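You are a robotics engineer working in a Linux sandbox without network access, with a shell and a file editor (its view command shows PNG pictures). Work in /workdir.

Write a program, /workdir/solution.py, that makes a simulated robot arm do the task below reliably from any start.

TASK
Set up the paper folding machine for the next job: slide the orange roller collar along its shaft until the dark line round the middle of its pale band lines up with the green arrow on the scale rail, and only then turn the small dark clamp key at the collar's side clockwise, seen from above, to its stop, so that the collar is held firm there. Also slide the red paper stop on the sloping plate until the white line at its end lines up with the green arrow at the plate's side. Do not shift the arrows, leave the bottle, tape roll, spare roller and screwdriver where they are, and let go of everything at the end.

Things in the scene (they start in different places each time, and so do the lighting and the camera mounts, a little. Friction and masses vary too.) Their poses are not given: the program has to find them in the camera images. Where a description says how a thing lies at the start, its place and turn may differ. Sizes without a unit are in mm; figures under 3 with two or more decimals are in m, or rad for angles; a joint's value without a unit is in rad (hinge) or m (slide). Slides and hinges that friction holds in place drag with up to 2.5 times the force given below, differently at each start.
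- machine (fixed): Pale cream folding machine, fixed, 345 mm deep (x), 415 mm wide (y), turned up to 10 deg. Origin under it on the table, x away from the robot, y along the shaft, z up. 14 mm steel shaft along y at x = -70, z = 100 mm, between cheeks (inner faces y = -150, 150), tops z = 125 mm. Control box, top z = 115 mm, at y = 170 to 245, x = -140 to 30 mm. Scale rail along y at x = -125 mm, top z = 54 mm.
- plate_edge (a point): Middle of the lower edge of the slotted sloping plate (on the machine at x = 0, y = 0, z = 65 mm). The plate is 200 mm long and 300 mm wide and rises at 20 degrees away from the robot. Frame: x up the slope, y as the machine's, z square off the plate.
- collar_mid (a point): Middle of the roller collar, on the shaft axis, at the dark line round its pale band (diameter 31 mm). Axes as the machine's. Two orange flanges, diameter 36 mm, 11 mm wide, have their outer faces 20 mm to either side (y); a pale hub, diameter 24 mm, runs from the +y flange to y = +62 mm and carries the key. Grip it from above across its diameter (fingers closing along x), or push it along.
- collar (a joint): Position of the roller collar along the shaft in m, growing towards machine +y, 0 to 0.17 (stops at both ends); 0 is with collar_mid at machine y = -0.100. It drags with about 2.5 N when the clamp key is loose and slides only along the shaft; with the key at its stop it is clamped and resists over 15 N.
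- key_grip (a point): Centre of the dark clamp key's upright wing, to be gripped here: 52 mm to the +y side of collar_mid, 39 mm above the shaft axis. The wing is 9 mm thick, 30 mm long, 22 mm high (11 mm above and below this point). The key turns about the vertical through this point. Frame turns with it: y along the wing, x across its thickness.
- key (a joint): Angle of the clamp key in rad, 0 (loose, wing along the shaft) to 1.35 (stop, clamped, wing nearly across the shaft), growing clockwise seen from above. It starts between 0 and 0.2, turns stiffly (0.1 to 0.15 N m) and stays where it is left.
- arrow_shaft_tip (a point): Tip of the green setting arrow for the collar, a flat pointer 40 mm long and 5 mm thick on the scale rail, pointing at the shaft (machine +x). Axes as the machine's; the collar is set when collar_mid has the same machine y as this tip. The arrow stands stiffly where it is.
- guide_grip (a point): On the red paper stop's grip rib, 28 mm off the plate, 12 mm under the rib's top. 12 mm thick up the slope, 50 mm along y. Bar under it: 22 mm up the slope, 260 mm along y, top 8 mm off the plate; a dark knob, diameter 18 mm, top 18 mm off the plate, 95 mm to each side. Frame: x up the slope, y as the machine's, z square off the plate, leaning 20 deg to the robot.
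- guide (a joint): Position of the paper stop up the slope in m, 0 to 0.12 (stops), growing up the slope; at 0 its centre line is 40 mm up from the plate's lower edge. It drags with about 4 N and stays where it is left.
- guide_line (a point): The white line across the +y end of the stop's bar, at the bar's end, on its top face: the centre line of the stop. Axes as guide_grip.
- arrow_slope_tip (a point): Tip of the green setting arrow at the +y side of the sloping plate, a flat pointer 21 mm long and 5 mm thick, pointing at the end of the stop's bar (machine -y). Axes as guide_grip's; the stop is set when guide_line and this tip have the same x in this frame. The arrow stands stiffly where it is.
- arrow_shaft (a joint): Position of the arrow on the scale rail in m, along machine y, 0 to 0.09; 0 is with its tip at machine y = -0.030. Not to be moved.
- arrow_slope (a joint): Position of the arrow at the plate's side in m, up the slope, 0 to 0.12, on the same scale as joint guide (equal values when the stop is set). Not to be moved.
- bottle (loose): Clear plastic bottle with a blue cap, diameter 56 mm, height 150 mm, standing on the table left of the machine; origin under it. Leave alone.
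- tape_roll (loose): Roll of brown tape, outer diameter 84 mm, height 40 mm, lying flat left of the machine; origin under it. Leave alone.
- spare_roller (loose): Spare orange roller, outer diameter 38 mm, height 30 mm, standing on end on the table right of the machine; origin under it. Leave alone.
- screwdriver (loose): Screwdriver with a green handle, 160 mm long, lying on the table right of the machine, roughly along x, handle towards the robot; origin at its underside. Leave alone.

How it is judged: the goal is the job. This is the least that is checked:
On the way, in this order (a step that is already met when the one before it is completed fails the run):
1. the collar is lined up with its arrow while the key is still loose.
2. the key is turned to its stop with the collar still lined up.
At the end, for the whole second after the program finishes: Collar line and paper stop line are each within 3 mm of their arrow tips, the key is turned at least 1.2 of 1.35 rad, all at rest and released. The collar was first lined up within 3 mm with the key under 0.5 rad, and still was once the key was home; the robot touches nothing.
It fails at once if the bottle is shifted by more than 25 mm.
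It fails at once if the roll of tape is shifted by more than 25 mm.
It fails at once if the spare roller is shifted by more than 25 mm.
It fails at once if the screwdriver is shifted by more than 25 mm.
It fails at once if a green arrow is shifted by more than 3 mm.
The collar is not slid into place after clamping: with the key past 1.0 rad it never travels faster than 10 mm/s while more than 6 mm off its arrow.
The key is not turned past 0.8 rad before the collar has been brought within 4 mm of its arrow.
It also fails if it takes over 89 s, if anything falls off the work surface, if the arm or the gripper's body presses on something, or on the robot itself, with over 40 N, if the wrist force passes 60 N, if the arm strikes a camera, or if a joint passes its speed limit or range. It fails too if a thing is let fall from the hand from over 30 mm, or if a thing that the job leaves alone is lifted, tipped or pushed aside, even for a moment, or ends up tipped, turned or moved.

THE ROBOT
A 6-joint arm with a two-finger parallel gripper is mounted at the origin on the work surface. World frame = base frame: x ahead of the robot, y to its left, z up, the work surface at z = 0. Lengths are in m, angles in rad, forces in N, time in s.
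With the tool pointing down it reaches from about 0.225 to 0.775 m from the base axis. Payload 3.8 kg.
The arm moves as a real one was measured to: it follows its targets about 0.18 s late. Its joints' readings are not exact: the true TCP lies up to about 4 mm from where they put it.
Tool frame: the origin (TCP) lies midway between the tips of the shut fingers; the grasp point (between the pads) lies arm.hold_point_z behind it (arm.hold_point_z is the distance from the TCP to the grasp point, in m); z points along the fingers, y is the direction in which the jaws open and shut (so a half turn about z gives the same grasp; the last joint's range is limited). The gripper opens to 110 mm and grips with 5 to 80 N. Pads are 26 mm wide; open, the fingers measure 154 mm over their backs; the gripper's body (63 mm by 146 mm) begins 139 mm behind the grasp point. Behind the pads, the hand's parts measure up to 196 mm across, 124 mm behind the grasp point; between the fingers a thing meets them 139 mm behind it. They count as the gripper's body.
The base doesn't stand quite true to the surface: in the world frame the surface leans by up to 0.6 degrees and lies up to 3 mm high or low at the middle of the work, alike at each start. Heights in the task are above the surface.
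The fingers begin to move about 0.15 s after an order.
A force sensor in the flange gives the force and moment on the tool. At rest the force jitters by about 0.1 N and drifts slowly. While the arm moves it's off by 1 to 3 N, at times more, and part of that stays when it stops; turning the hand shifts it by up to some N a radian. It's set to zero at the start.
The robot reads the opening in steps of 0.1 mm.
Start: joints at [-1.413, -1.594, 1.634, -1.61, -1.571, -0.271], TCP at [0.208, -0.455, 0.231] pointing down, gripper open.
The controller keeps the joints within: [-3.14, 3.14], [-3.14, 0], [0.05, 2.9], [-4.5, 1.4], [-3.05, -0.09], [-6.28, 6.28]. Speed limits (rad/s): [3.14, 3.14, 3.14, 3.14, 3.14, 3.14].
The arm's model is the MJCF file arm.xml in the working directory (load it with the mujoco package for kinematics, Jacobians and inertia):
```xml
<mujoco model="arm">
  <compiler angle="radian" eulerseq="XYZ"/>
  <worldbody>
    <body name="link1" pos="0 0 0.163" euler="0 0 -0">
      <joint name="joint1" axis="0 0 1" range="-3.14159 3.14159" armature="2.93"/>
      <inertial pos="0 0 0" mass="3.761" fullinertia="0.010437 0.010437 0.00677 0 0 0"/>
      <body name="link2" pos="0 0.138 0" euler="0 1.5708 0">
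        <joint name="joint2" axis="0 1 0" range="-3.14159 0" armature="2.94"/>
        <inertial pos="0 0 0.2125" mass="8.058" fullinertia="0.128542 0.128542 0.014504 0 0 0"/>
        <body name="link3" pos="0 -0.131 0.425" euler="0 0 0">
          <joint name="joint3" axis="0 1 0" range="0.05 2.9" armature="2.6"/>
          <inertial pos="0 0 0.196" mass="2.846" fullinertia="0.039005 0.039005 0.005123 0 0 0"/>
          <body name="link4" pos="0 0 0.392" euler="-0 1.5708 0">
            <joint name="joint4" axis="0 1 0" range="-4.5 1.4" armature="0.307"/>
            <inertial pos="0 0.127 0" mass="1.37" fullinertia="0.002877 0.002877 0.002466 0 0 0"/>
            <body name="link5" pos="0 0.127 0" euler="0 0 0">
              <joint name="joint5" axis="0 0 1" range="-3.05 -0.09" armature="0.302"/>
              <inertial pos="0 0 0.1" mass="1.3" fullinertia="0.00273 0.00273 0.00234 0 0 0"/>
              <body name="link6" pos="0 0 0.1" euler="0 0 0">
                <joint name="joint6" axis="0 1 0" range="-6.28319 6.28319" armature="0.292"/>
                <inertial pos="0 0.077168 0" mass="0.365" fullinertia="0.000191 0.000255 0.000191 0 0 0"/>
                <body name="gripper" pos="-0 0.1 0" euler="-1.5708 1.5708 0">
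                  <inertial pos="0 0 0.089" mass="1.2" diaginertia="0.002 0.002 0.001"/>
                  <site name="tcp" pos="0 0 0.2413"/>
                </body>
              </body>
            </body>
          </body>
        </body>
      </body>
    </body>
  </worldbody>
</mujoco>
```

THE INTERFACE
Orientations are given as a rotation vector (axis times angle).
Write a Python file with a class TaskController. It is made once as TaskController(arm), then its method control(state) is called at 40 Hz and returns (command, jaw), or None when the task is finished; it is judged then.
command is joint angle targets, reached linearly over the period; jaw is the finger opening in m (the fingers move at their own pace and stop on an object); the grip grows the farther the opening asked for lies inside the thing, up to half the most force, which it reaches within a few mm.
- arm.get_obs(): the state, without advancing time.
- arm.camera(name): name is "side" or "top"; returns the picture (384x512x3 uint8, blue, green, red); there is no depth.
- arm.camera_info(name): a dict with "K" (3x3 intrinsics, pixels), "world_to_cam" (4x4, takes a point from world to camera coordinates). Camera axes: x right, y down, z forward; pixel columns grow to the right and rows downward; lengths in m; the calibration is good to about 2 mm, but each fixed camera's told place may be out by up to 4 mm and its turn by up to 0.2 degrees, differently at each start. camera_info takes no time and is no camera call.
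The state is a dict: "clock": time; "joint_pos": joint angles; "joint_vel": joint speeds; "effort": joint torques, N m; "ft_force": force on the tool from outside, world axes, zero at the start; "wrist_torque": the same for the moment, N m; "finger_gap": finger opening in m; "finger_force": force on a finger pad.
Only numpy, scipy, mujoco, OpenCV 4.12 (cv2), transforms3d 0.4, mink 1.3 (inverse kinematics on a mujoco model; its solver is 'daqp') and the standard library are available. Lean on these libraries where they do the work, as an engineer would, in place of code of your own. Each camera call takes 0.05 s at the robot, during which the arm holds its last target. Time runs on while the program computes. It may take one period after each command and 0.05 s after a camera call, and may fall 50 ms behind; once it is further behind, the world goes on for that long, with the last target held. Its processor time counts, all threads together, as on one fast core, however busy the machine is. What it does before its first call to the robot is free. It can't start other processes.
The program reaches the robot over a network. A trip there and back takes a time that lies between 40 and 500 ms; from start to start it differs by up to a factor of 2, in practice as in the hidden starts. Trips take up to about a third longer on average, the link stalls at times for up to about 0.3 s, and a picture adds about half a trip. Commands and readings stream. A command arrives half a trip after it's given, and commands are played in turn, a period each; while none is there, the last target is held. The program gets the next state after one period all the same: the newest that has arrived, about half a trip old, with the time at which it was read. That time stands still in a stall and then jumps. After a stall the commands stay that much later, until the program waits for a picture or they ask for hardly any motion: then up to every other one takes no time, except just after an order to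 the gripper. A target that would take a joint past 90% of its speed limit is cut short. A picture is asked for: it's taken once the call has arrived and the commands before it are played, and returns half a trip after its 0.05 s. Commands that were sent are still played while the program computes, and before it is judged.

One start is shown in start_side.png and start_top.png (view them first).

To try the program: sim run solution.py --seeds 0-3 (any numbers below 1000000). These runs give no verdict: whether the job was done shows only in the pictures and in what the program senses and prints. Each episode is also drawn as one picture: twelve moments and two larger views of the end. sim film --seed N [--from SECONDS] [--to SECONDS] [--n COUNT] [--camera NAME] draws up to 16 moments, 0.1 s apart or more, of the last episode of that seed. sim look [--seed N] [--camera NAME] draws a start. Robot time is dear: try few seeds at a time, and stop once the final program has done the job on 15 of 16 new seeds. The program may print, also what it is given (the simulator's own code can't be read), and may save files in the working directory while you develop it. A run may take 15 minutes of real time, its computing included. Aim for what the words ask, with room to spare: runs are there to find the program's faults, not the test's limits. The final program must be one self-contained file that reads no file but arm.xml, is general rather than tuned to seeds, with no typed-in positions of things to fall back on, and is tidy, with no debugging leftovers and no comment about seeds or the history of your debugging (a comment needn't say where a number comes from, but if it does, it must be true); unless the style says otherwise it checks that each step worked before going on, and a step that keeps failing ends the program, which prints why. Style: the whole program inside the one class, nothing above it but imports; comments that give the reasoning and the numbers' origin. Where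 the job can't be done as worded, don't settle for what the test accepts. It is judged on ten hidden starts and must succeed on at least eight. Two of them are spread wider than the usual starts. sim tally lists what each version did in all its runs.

View /workdir/start_side.png

View /workdir/start_top.png

```bash
cd /workdir; ls -la; cat arm.xml; sim --help; sim run --help; sim look --help; sim film --help; nproc; python -V
```

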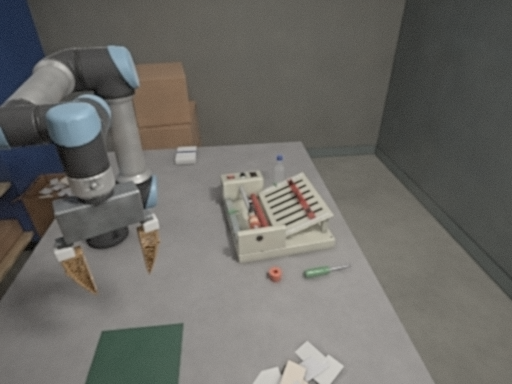

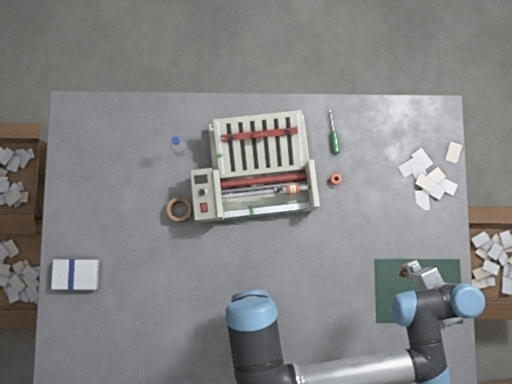

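```text
total 524
drwxr-xr-x  3 agent agent   4096 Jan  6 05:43 .
drwxr-xr-x 23 root  root    4096 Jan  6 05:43 ..
-rw-r--r--  1 agent agent   1907 Jan  1  1970 arm.xml
drwxr-xr-x  2 agent agent   4096 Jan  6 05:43 pics
-rw-r--r--  1 agent agent 250565 Jan  1  1970 start_side.png
-rw-r--r--  1 agent agent 262632 Jan  1  1970 start_top.png
<mujoco model="arm">
  <compiler angle="radian" eulerseq="XYZ"/>
  <worldbody>
    <body name="link1" pos="0 0 0.163" euler="0 0 -0">
      <joint name="joint1" axis="0 0 1" range="-3.14159 3.14159" armature="2.93"/>
      <inertial pos="0 0 0" mass="3.761" fullinertia="0.010437 0.010437 0.00677 0 0 0"/>
      <body name="link2" pos="0 0.138 0" euler="0 1.5708 0">
        <joint name="joint2" axis="0 1 0" range="-3.14159 0" armature="2.94"/>
        <inertial pos="0 0 0.2125" mass="8.058" fullinertia="0.128542 0.128542 0.014504 0 0 0"/>
        <body name="link3" pos="0 -0.131 0.425" euler="0 0 0">
          <joint name="joint3" axis="0 1 0" range="0.05 2.9" armature="2.6"/>
          <inertial pos="0 0 0.196" mass="2.846" fullinertia="0.039005 0.039005 0.005123 0 0 0"/>
          <body name="link4" pos="0 0 0.392" euler="-0 1.5708 0">
            <joint name="joint4" axis="0 1 0" range="-4.5 1.4" armature="0.307"/>
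            <inertial pos="0 0.127 0" mass="1.37" fullinertia="0.002877 0.002877 0.002466 0 0 0"/>
            <body name="link5" pos="0 0.127 0" euler="0 0 0">
              <joint name="joint5" axis="0 0 1" range="-3.05 -0.09" armature="0.302"/>
              <inertial pos="0 0 0.1" mass="1.3" fullinertia="0.00273 0.00273 0.00234 0 0 0"/>
              <body name="link6" pos="0 0 0.1" euler="0 0 0">
                <joint name="joint6" axis="0 1 0" range="-6.28319 6.28319" armature="0.292"/>
                <inertial pos="0 0.077168 0" mass="0.365" fullinertia="0.000191 0.000255 0.000191 0 0 0"/>
                <body name="gripper" pos="-0 0.1 0" euler="-1.5708 1.5708 0">
                  <inertial pos="0 0 0.089" mass="1.2" diaginertia="0.002 0.002 0.001"/>
                  <site name="tcp" pos="0 0 0.2413"/>
                </body>
              </body>
            </body>
          </body>
        </body>
      </body>
    </body>
  </worldbody>
</mujoco>usage: sim [-h] {run,look,film,tally} ...

positional arguments:
  {run,look,film,tally}

options:
  -h, --help            show this help message and exit
usage: sim run [-h] [--seeds SEEDS] [--film] program

positional arguments:
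  program

options:
  -h, --help     show this help message and exit
  --seeds SEEDS
  --film
usage: sim look [-h] [--seed SEED] [--camera CAMERA]

options:
  -h, --help       show this help message and exit
  --seed SEED
  --camera CAMERA
usage: sim film [-h] [--seed SEED] [--from START] [--to STOP] [--n N]
                [--camera CAMERA]

options:
  -h, --help       show this help message and exit
  --seed SEED
  --from START
  --to STOP
  --n N
  --camera CAMERA
4
Python 3.13.15
```

```bash
cd /workdir; ls pics; python -c "
import cv2
a=cv2.imread('start_top.png');print(a.shape)
cv2.imwrite('pics/zt.png',cv2.resize(a[95:240,160:350],None,fx=7,fy=7,interpolation=cv2.INTER_CUBIC))
a=cv2.imread('start_side.png')
cv2.imwrite('pics/zs.png',cv2.resize(a[150:290,205:360],None,fx=8,fy=8,interpolation=cv2.INTER_CUBIC))
"; sim look --seed 1; sim tally; pip list 2>/dev/null
```

View /workdir/pics/zt.png

View /workdir/pics/zs.png

```text
(384, 512, 3)
picture: /workdir/pics/look_1.png
no runs yet
```

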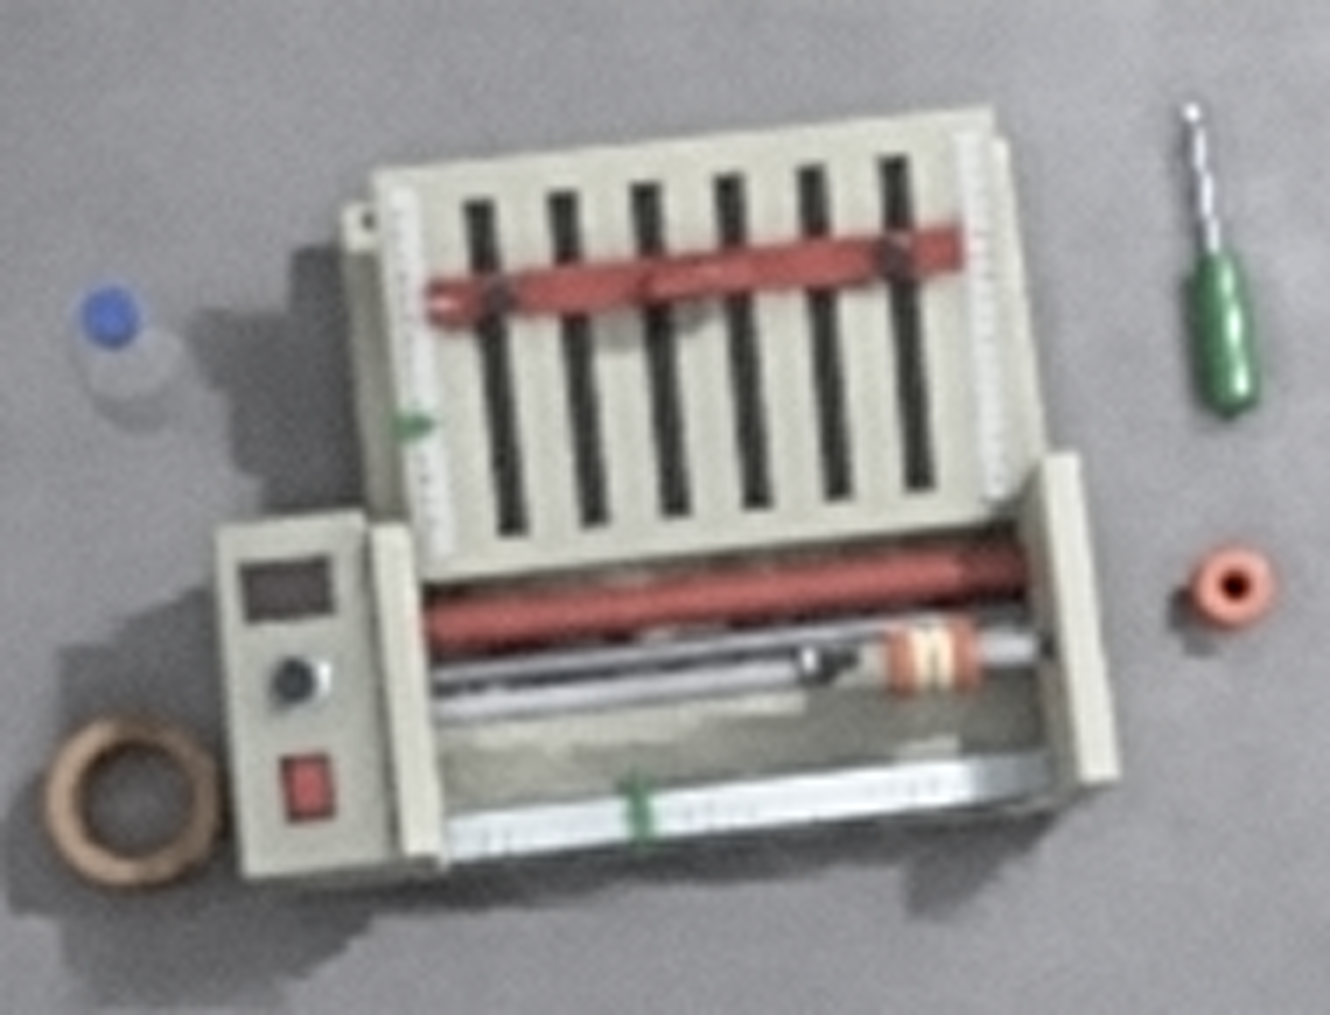

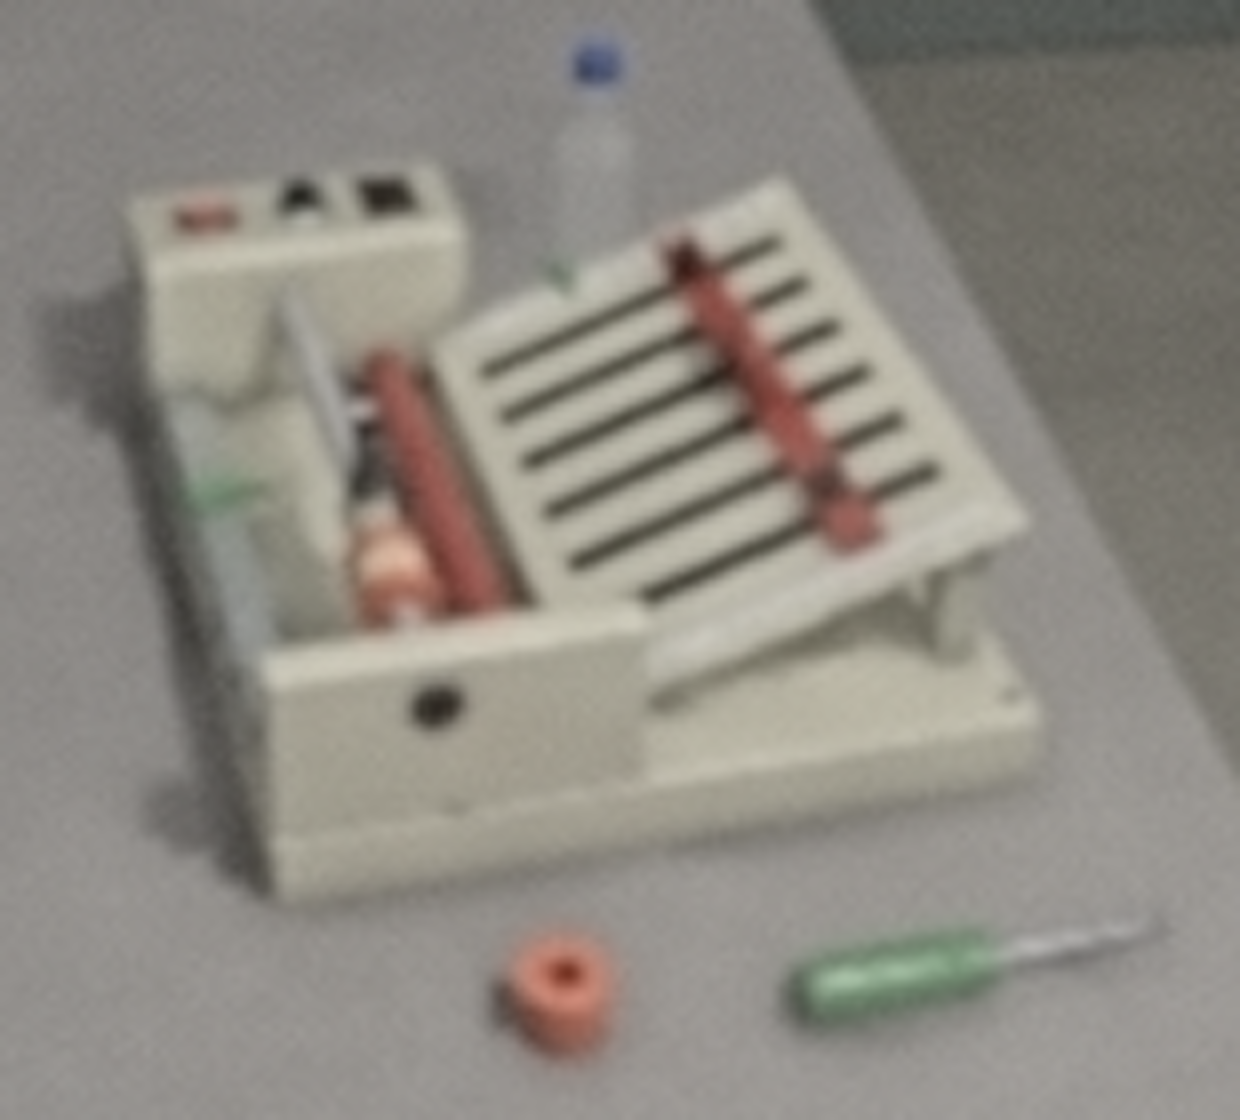

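```bash
cd /workdir; mkdir -p data; cat > cap.py <<'E'
import numpy as np, pickle, os, time
class TaskController:
    def __init__(s, arm):
        s.arm=arm
    def control(s, st):
        a=s.arm
        print(st, a.hold_point_z, [x for x in dir(a) if not x.startswith('_')])
        d={'top':[a.camera('top') for i in range(6)],'side':[a.camera('side') for i in range(3)],
           'itop':a.camera_info('top'),'iside':a.camera_info('side')}
        print(d['itop'],d['iside'],a.get_obs()['clock'])
        pickle.dump(d,open('/workdir/data/c_%d.pkl'%time.time_ns(),'wb'))
        return None
E
sim run cap.py --seeds 0-7; ls data pics
```

View /workdir/pics/look_1.png

```text
seed 0: ran (3.22 s)
  peaks (forces smoothed over 0.04 s; joint_speed as a share of its limit): {'wrist_N': 0.03, 'joint_speed': 0.0}
  printed:
    {'clock': 0.0, 'joint_pos': array([-1.4133  , -1.594296,  1.633812, -1.610304, -1.5708  , -0.271308]), 'joint_vel': array([ 0.00054665, -0.00099805, -0.00231097, -0.00030044, -0.00206207,
            0.00011457]), 'effort': array([-6.60209277e-02, -2.30743619e+01, -2.45803914e+01, -2.85736398e+00,
           -4.62229033e-03,  1.23217389e-02]), 'ft_force': array([0., 0., 0.]), 'wrist_torque': array([-6.70160379e-05, -9.42937064e-04,  5.70392436e-04]), 'finger_force': 0.0, 'finger_gap': 0.11055899999999999} 0.0189 ['Unreachable', 'camera', 'camera_info', 'get_obs', 'hold_point_z']
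    {'K': array([[507.7655358 ,   0.        , 244.33527557],
           [  0.        , 507.7655358 , 191.44243072],
           [  0.        ,   0.        ,   1.        ]]), 'world_to_cam': array([[-0.00590898, -0.99995398, -0.00755778,  0.056593  ],
           [-0.98908318,  0.00695725, -0.14719398,  0.56117414],
           [ 0.14723979,  0.00660551, -0.98907877,  1.68580136],
           [ 0.        ,  0.        ,  0.        ,  1.        ]])} {'K': array([[329.47191864,   0.        , 252.1859979 ],
           [  0.        , 329.47191864, 190.30597051],
           [  0.        ,   0.        ,   1.        ]]), 'world_to_cam': array([[ 0.99718384, -0.07482477,  0.00506297, -0.55030779],
           [-0.03447761, -0.51733917, -0.85508566,  0.13845324],
           [ 0.06660086,  0.85250304, -0.51846204,  1.22478723],
           [ 0.        ,  0.        ,  0.        ,  1.        ]])} 1.8667
seed 1: ran (2.73 s)
  peaks (forces smoothed over 0.04 s; joint_speed as a share of its limit): {'wrist_N': 0.03, 'joint_speed': 0.0}
  printed:
    {'clock': 0.0, 'joint_pos': array([-1.4133  , -1.594296,  1.6338  , -1.610304, -1.5708  , -0.271296]), 'joint_vel': array([-0.00102027,  0.00010652, -0.00197677,  0.0005483 ,  0.00229819,
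            0.00209167]), 'effort': array([ -0.0593436 , -23.11473971, -24.56515141,  -2.85279115,
             0.02940391,   0.02867938]), 'ft_force': array([0., 0., 0.]), 'wrist_torque': array([0.01092918, 0.0072857 , 0.00411823]), 'finger_force': 0.0, 'finger_gap': 0.11055899999999999} 0.0189 ['Unreachable', 'camera', 'camera_info', 'get_obs', 'hold_point_z']
    {'K': array([[507.7655358 ,   0.        , 244.33527557],
           [  0.        , 507.7655358 , 191.44243072],
           [  0.        ,   0.        ,   1.        ]]), 'world_to_cam': array([[-0.02005229, -0.99972362, -0.01227172,  0.07878391],
           [-0.98805769,  0.02169086, -0.15255003,  0.55811962],
           [ 0.15277405,  0.00906619, -0.98821956,  1.70720756],
           [ 0.        ,  0.        ,  0.        ,  1.        ]])} {'K': array([[329.47191864,   0.        , 252.1859979 ],
           [  0.        , 329.47191864, 190.30597051],
           [  0.        ,   0.        ,   1.        ]]), 'world_to_cam': array([[ 0.99531906, -0.09265535, -0.02747629, -0.5407337 ],
           [-0.07223001, -0.52430056, -0.84846435,  0.16386871],
           [ 0.06420893,  0.84647735, -0.52853884,  1.22281014],
           [ 0.        ,  0.        ,  0.        ,  1.        ]])} 1.3917
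seed 2: ran (2.89 s)
  peaks (forces smoothed over 0.04 s; joint_speed as a share of its limit): {'wrist_N': 0.03, 'joint_speed': 0.0}
  printed:
    {'clock': 0.0, 'joint_pos': array([-1.413288, -1.594296,  1.6338  , -1.610304, -1.5708  , -0.271296]), 'joint_vel': array([-0.00130284, -0.00130819,  0.00139908,  0.00146015,  0.00120026,
           -0.00155156]), 'effort': array([-6.59103108e-02, -2.31418821e+01, -2.45815947e+01, -2.85797783e+00,
           -1.82828278e-03, -2.21754807e-02]), 'ft_force': array([0., 0., 0.]), 'wrist_torque': array([-0.00016778,  0.00158777,  0.00119733]), 'finger_force': 0.0, 'finger_gap': 0.11055899999999999} 0.0189 ['Unreachable', 'camera', 'camera_info', 'get_obs', 'hold_point_z']
    {'K': array([[507.7655358 ,   0.        , 244.33527557],
           [  0.        , 507.7655358 , 191.44243072],
           [  0.        ,   0.        ,   1.        ]]), 'world_to_cam': array([[ 0.01485929, -0.99982464,  0.01139701,  0.04431998],
           [-0.98853952, -0.0164022 , -0.15006863,  0.56615851],
           [ 0.15022925, -0.00903649, -0.98860989,  1.71142838],
           [ 0.        ,  0.        ,  0.        ,  1.        ]])} {'K': array([[329.47191864,   0.        , 252.1859979 ],
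           [  0.        , 329.47191864, 190.30597051],
           [  0.        ,   0.        ,   1.        ]]), 'world_to_cam': array([[ 0.99620906, -0.08671974,  0.00686926, -0.55742909],
           [-0.04179629, -0.54640196, -0.83647951,  0.1373351 ],
           [ 0.07629266,  0.83302136, -0.54795514,  1.22859586],
           [ 0.        ,  0.        ,  0.        ,  1.        ]])} 1.55
seed 3: ran (3.42 s)
  peaks (forces smoothed over 0.04 s; joint_speed as a share of its limit): {'wrist_N': 0.03, 'joint_speed': 0.0}
  printed:
    {'clock': 0.0, 'joint_pos': array([-1.4133  , -1.594296,  1.6338  , -1.610304, -1.570788, -0.271296]), 'joint_vel': array([-0.001676  ,  0.00083923,  0.00020614,  0.0019112 , -0.00062035,
           -0.00101945]), 'effort': array([-9.16820973e-02, -2.31874840e+01, -2.45885317e+01, -2.82343236e+00,
            1.27020798e-02, -4.41077248e-03]), 'ft_force': array([0., 0., 0.]), 'wrist_torque': array([-0.00860393,  0.00134761,  0.006559  ]), 'finger_force': 0.0, 'finger_gap': 0.11055899999999999} 0.0189 ['Unreachable', 'camera', 'camera_info', 'get_obs', 'hold_point_z']
    {'K': array([[507.7655358 ,   0.        , 244.33527557],
           [  0.        , 507.7655358 , 191.44243072],
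           [  0.        ,   0.        ,   1.        ]]), 'world_to_cam': array([[ 0.02312563, -0.99965463, -0.01248285,  0.06701278],
           [-0.99134227, -0.02131549, -0.12956142,  0.54385427],
           [ 0.1292506 ,  0.01537097, -0.99149282,  1.72087469],
           [ 0.        ,  0.        ,  0.        ,  1.        ]])} {'K': array([[329.47191864,   0.        , 252.1859979 ],
           [  0.        , 329.47191864, 190.30597051],
           [  0.        ,   0.        ,   1.        ]]), 'world_to_cam': array([[ 0.9965818 , -0.08249394,  0.00441089, -0.53515539],
           [-0.03935841, -0.52106421, -0.85260953,  0.14574601],
           [ 0.07263348,  0.84952154, -0.52252994,  1.20484534],
           [ 0.        ,  0.        ,  0.        ,  1.        ]])} 2.0583
seed 4: ran (3.02 s)
  peaks (forces smoothed over 0.04 s; joint_speed as a share of its limit): {'wrist_N': 0.03, 'joint_speed': 0.0}
  printed:
    {'clock': 0.0, 'joint_pos': array([-1.4133  , -1.594296,  1.6338  , -1.610292, -1.5708  , -0.271296]), 'joint_vel': array([-0.00083408,  0.00024365, -0.00068634, -0.00036882, -0.00121855,
            0.00065356]), 'effort': array([-7.12803041e-02, -2.31657733e+01, -2.45886697e+01, -2.84576693e+00,
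           -2.93658560e-02, -1.68450531e-02]), 'ft_force': array([0., 0., 0.]), 'wrist_torque': array([ 0.00152627, -0.00285463,  0.01335829]), 'finger_force': 0.0, 'finger_gap': 0.11055899999999999} 0.0189 ['Unreachable', 'camera', 'camera_info', 'get_obs', 'hold_point_z']
    {'K': array([[507.7655358 ,   0.        , 244.33527557],
           [  0.        , 507.7655358 , 191.44243072],
           [  0.        ,   0.        ,   1.        ]]), 'world_to_cam': array([[ 0.01317554, -0.9997709 , -0.01686856,  0.06444429],
           [-0.98795865, -0.01041533, -0.15436716,  0.56411685],
           [ 0.1541561 ,  0.01869931, -0.98786954,  1.70993119],
           [ 0.        ,  0.        ,  0.        ,  1.        ]])} {'K': array([[329.47191864,   0.        , 252.1859979 ],
           [  0.        , 329.47191864, 190.30597051],
           [  0.        ,   0.        ,   1.        ]]), 'world_to_cam': array([[ 0.99927621, -0.03798858, -0.00198097, -0.52436545],
           [-0.02174123, -0.52761228, -0.84920704,  0.13571146],
           [ 0.03121498,  0.84863546, -0.52805632,  1.26971381],
           [ 0.        ,  0.        ,  0.        ,  1.        ]])} 1.675
seed 5: ran (3.04 s)
  peaks (forces smoothed over 0.04 s; joint_speed as a share of its limit): {'wrist_N': 0.03, 'joint_speed': 0.0}
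  printed:
    {'clock': 0.0, 'joint_pos': array([-1.4133  , -1.594296,  1.6338  , -1.610304, -1.5708  , -0.271308]), 'joint_vel': array([ 2.92833839e-05,  2.09847067e-03, -1.14652723e-03, -1.37979169e-03,
            5.25627948e-04,  7.89400603e-05]), 'effort': array([-6.82345426e-02, -2.32222084e+01, -2.46195112e+01, -2.83157469e+00,
           -3.76302411e-02,  1.43405054e-02]), 'ft_force': array([0., 0., 0.]), 'wrist_torque': array([-0.01285589, -0.00452156, -0.00109679]), 'finger_force': 0.0, 'finger_gap': 0.11055899999999999} 0.0189 ['Unreachable', 'camera', 'camera_info', 'get_obs', 'hold_point_z']
    {'K': array([[507.7655358 ,   0.        , 244.33527557],
           [  0.        , 507.7655358 , 191.44243072],
           [  0.        ,   0.        ,   1.        ]]), 'world_to_cam': array([[-0.01473222, -0.99988842,  0.00247025,  0.06381578],
           [-0.98948063,  0.0142232 , -0.1439645 ,  0.55106912],
           [ 0.1439133 , -0.00456519, -0.98957977,  1.70319481],
           [ 0.        ,  0.        ,  0.        ,  1.        ]])} {'K': array([[329.47191864,   0.        , 252.1859979 ],
           [  0.        , 329.47191864, 190.30597051],
           [  0.        ,   0.        ,   1.        ]]), 'world_to_cam': array([[ 0.99480272, -0.09839874, -0.02617713, -0.53165015],
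           [-0.07326027, -0.51315477, -0.85516379,  0.18161038],
           [ 0.07071411,  0.85263701, -0.51769648,  1.22361376],
           [ 0.        ,  0.        ,  0.        ,  1.        ]])} 1.6917
seed 6: ran (2.67 s)
  peaks (forces smoothed over 0.04 s; joint_speed as a share of its limit): {'wrist_N': 0.03, 'joint_speed': 0.0}
  printed:
    {'clock': 0.0, 'joint_pos': array([-1.4133  , -1.594308,  1.6338  , -1.610304, -1.5708  , -0.271296]), 'joint_vel': array([-0.00181137,  0.00166068,  0.00012509, -0.00054773, -0.00089864,
            0.00082261]), 'effort': array([-8.08552427e-02, -2.31690233e+01, -2.45836320e+01, -2.81691106e+00,
            2.76406912e-02,  1.37738633e-02]), 'ft_force': array([0., 0., 0.]), 'wrist_torque': array([ 0.0015901 , -0.00860337,  0.00593234]), 'finger_force': 0.0, 'finger_gap': 0.11055899999999999} 0.0189 ['Unreachable', 'camera', 'camera_info', 'get_obs', 'hold_point_z']
    {'K': array([[507.7655358 ,   0.        , 244.33527557],
           [  0.        , 507.7655358 , 191.44243072],
           [  0.        ,   0.        ,   1.        ]]), 'world_to_cam': array([[ 0.01186666, -0.9999147 , -0.00545591,  0.04296426],
           [-0.99066316, -0.01101542, -0.13588656,  0.56636831],
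           [ 0.13581487,  0.00701749, -0.99070938,  1.70391044],
           [ 0.        ,  0.        ,  0.        ,  1.        ]])} {'K': array([[329.47191864,   0.        , 252.1859979 ],
           [  0.        , 329.47191864, 190.30597051],
           [  0.        ,   0.        ,   1.        ]]), 'world_to_cam': array([[ 0.99857895, -0.04853193,  0.02201643, -0.53847363],
           [-0.00610993, -0.51466135, -0.85737178,  0.13879385],
           [ 0.05294091,  0.8560189 , -0.51422652,  1.2387523 ],
           [ 0.        ,  0.        ,  0.        ,  1.        ]])} 1.3333
seed 7: ran (3.01 s)
  peaks (forces smoothed over 0.04 s; joint_speed as a share of its limit): {'wrist_N': 0.03, 'joint_speed': 0.0}
  printed:
    {'clock': 0.0, 'joint_pos': array([-1.4133  , -1.594296,  1.6338  , -1.610304, -1.5708  , -0.271308]), 'joint_vel': array([-1.48999324e-03, -2.07318684e-04,  7.78853528e-05,  8.46668230e-04,
            1.70614080e-03, -1.19521284e-03]), 'effort': array([ -0.07207985, -23.13430666, -24.60858984,  -2.78754558,
            -0.02542226,  -0.04281697]), 'ft_force': array([0., 0., 0.]), 'wrist_torque': array([ 0.01013842, -0.00353383, -0.00936085]), 'finger_force': 0.0, 'finger_gap': 0.11055899999999999} 0.0189 ['Unreachable', 'camera', 'camera_info', 'get_obs', 'hold_point_z']
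    {'K': array([[507.7655358 ,   0.        , 244.33527557],
           [  0.        , 507.7655358 , 191.44243072],
           [  0.        ,   0.        ,   1.        ]]), 'world_to_cam': array([[ 0.02861979, -0.99947257, -0.01534551,  0.06159616],
           [-0.98747402, -0.02588652, -0.15564367,  0.56035125],
           [ 0.15516434,  0.01960779, -0.98769406,  1.68927072],
           [ 0.        ,  0.        ,  0.        ,  1.        ]])} {'K': array([[329.47191864,   0.        , 252.1859979 ],
           [  0.        , 329.47191864, 190.30597051],
           [  0.        ,   0.        ,   1.        ]]), 'world_to_cam': array([[ 0.99553414, -0.08976904, -0.02921119, -0.52089532],
           [-0.07225673, -0.52546525, -0.84774126,  0.15459989],
           [ 0.06075145,  0.84606607, -0.52960501,  1.24540522],
           [ 0.        ,  0.        ,  0.        ,  1.        ]])} 1.6667
8 run
data:
c_1799214252190123471.pkl
c_1799214252715373601.pkl
c_1799214252732468885.pkl
c_1799214253066452275.pkl
c_1799214256536301903.pkl
c_1799214256990787992.pkl
c_1799214257211939464.pkl
c_1799214257490362220.pkl

pics:
look_1.png
zs.png
zt.png
```

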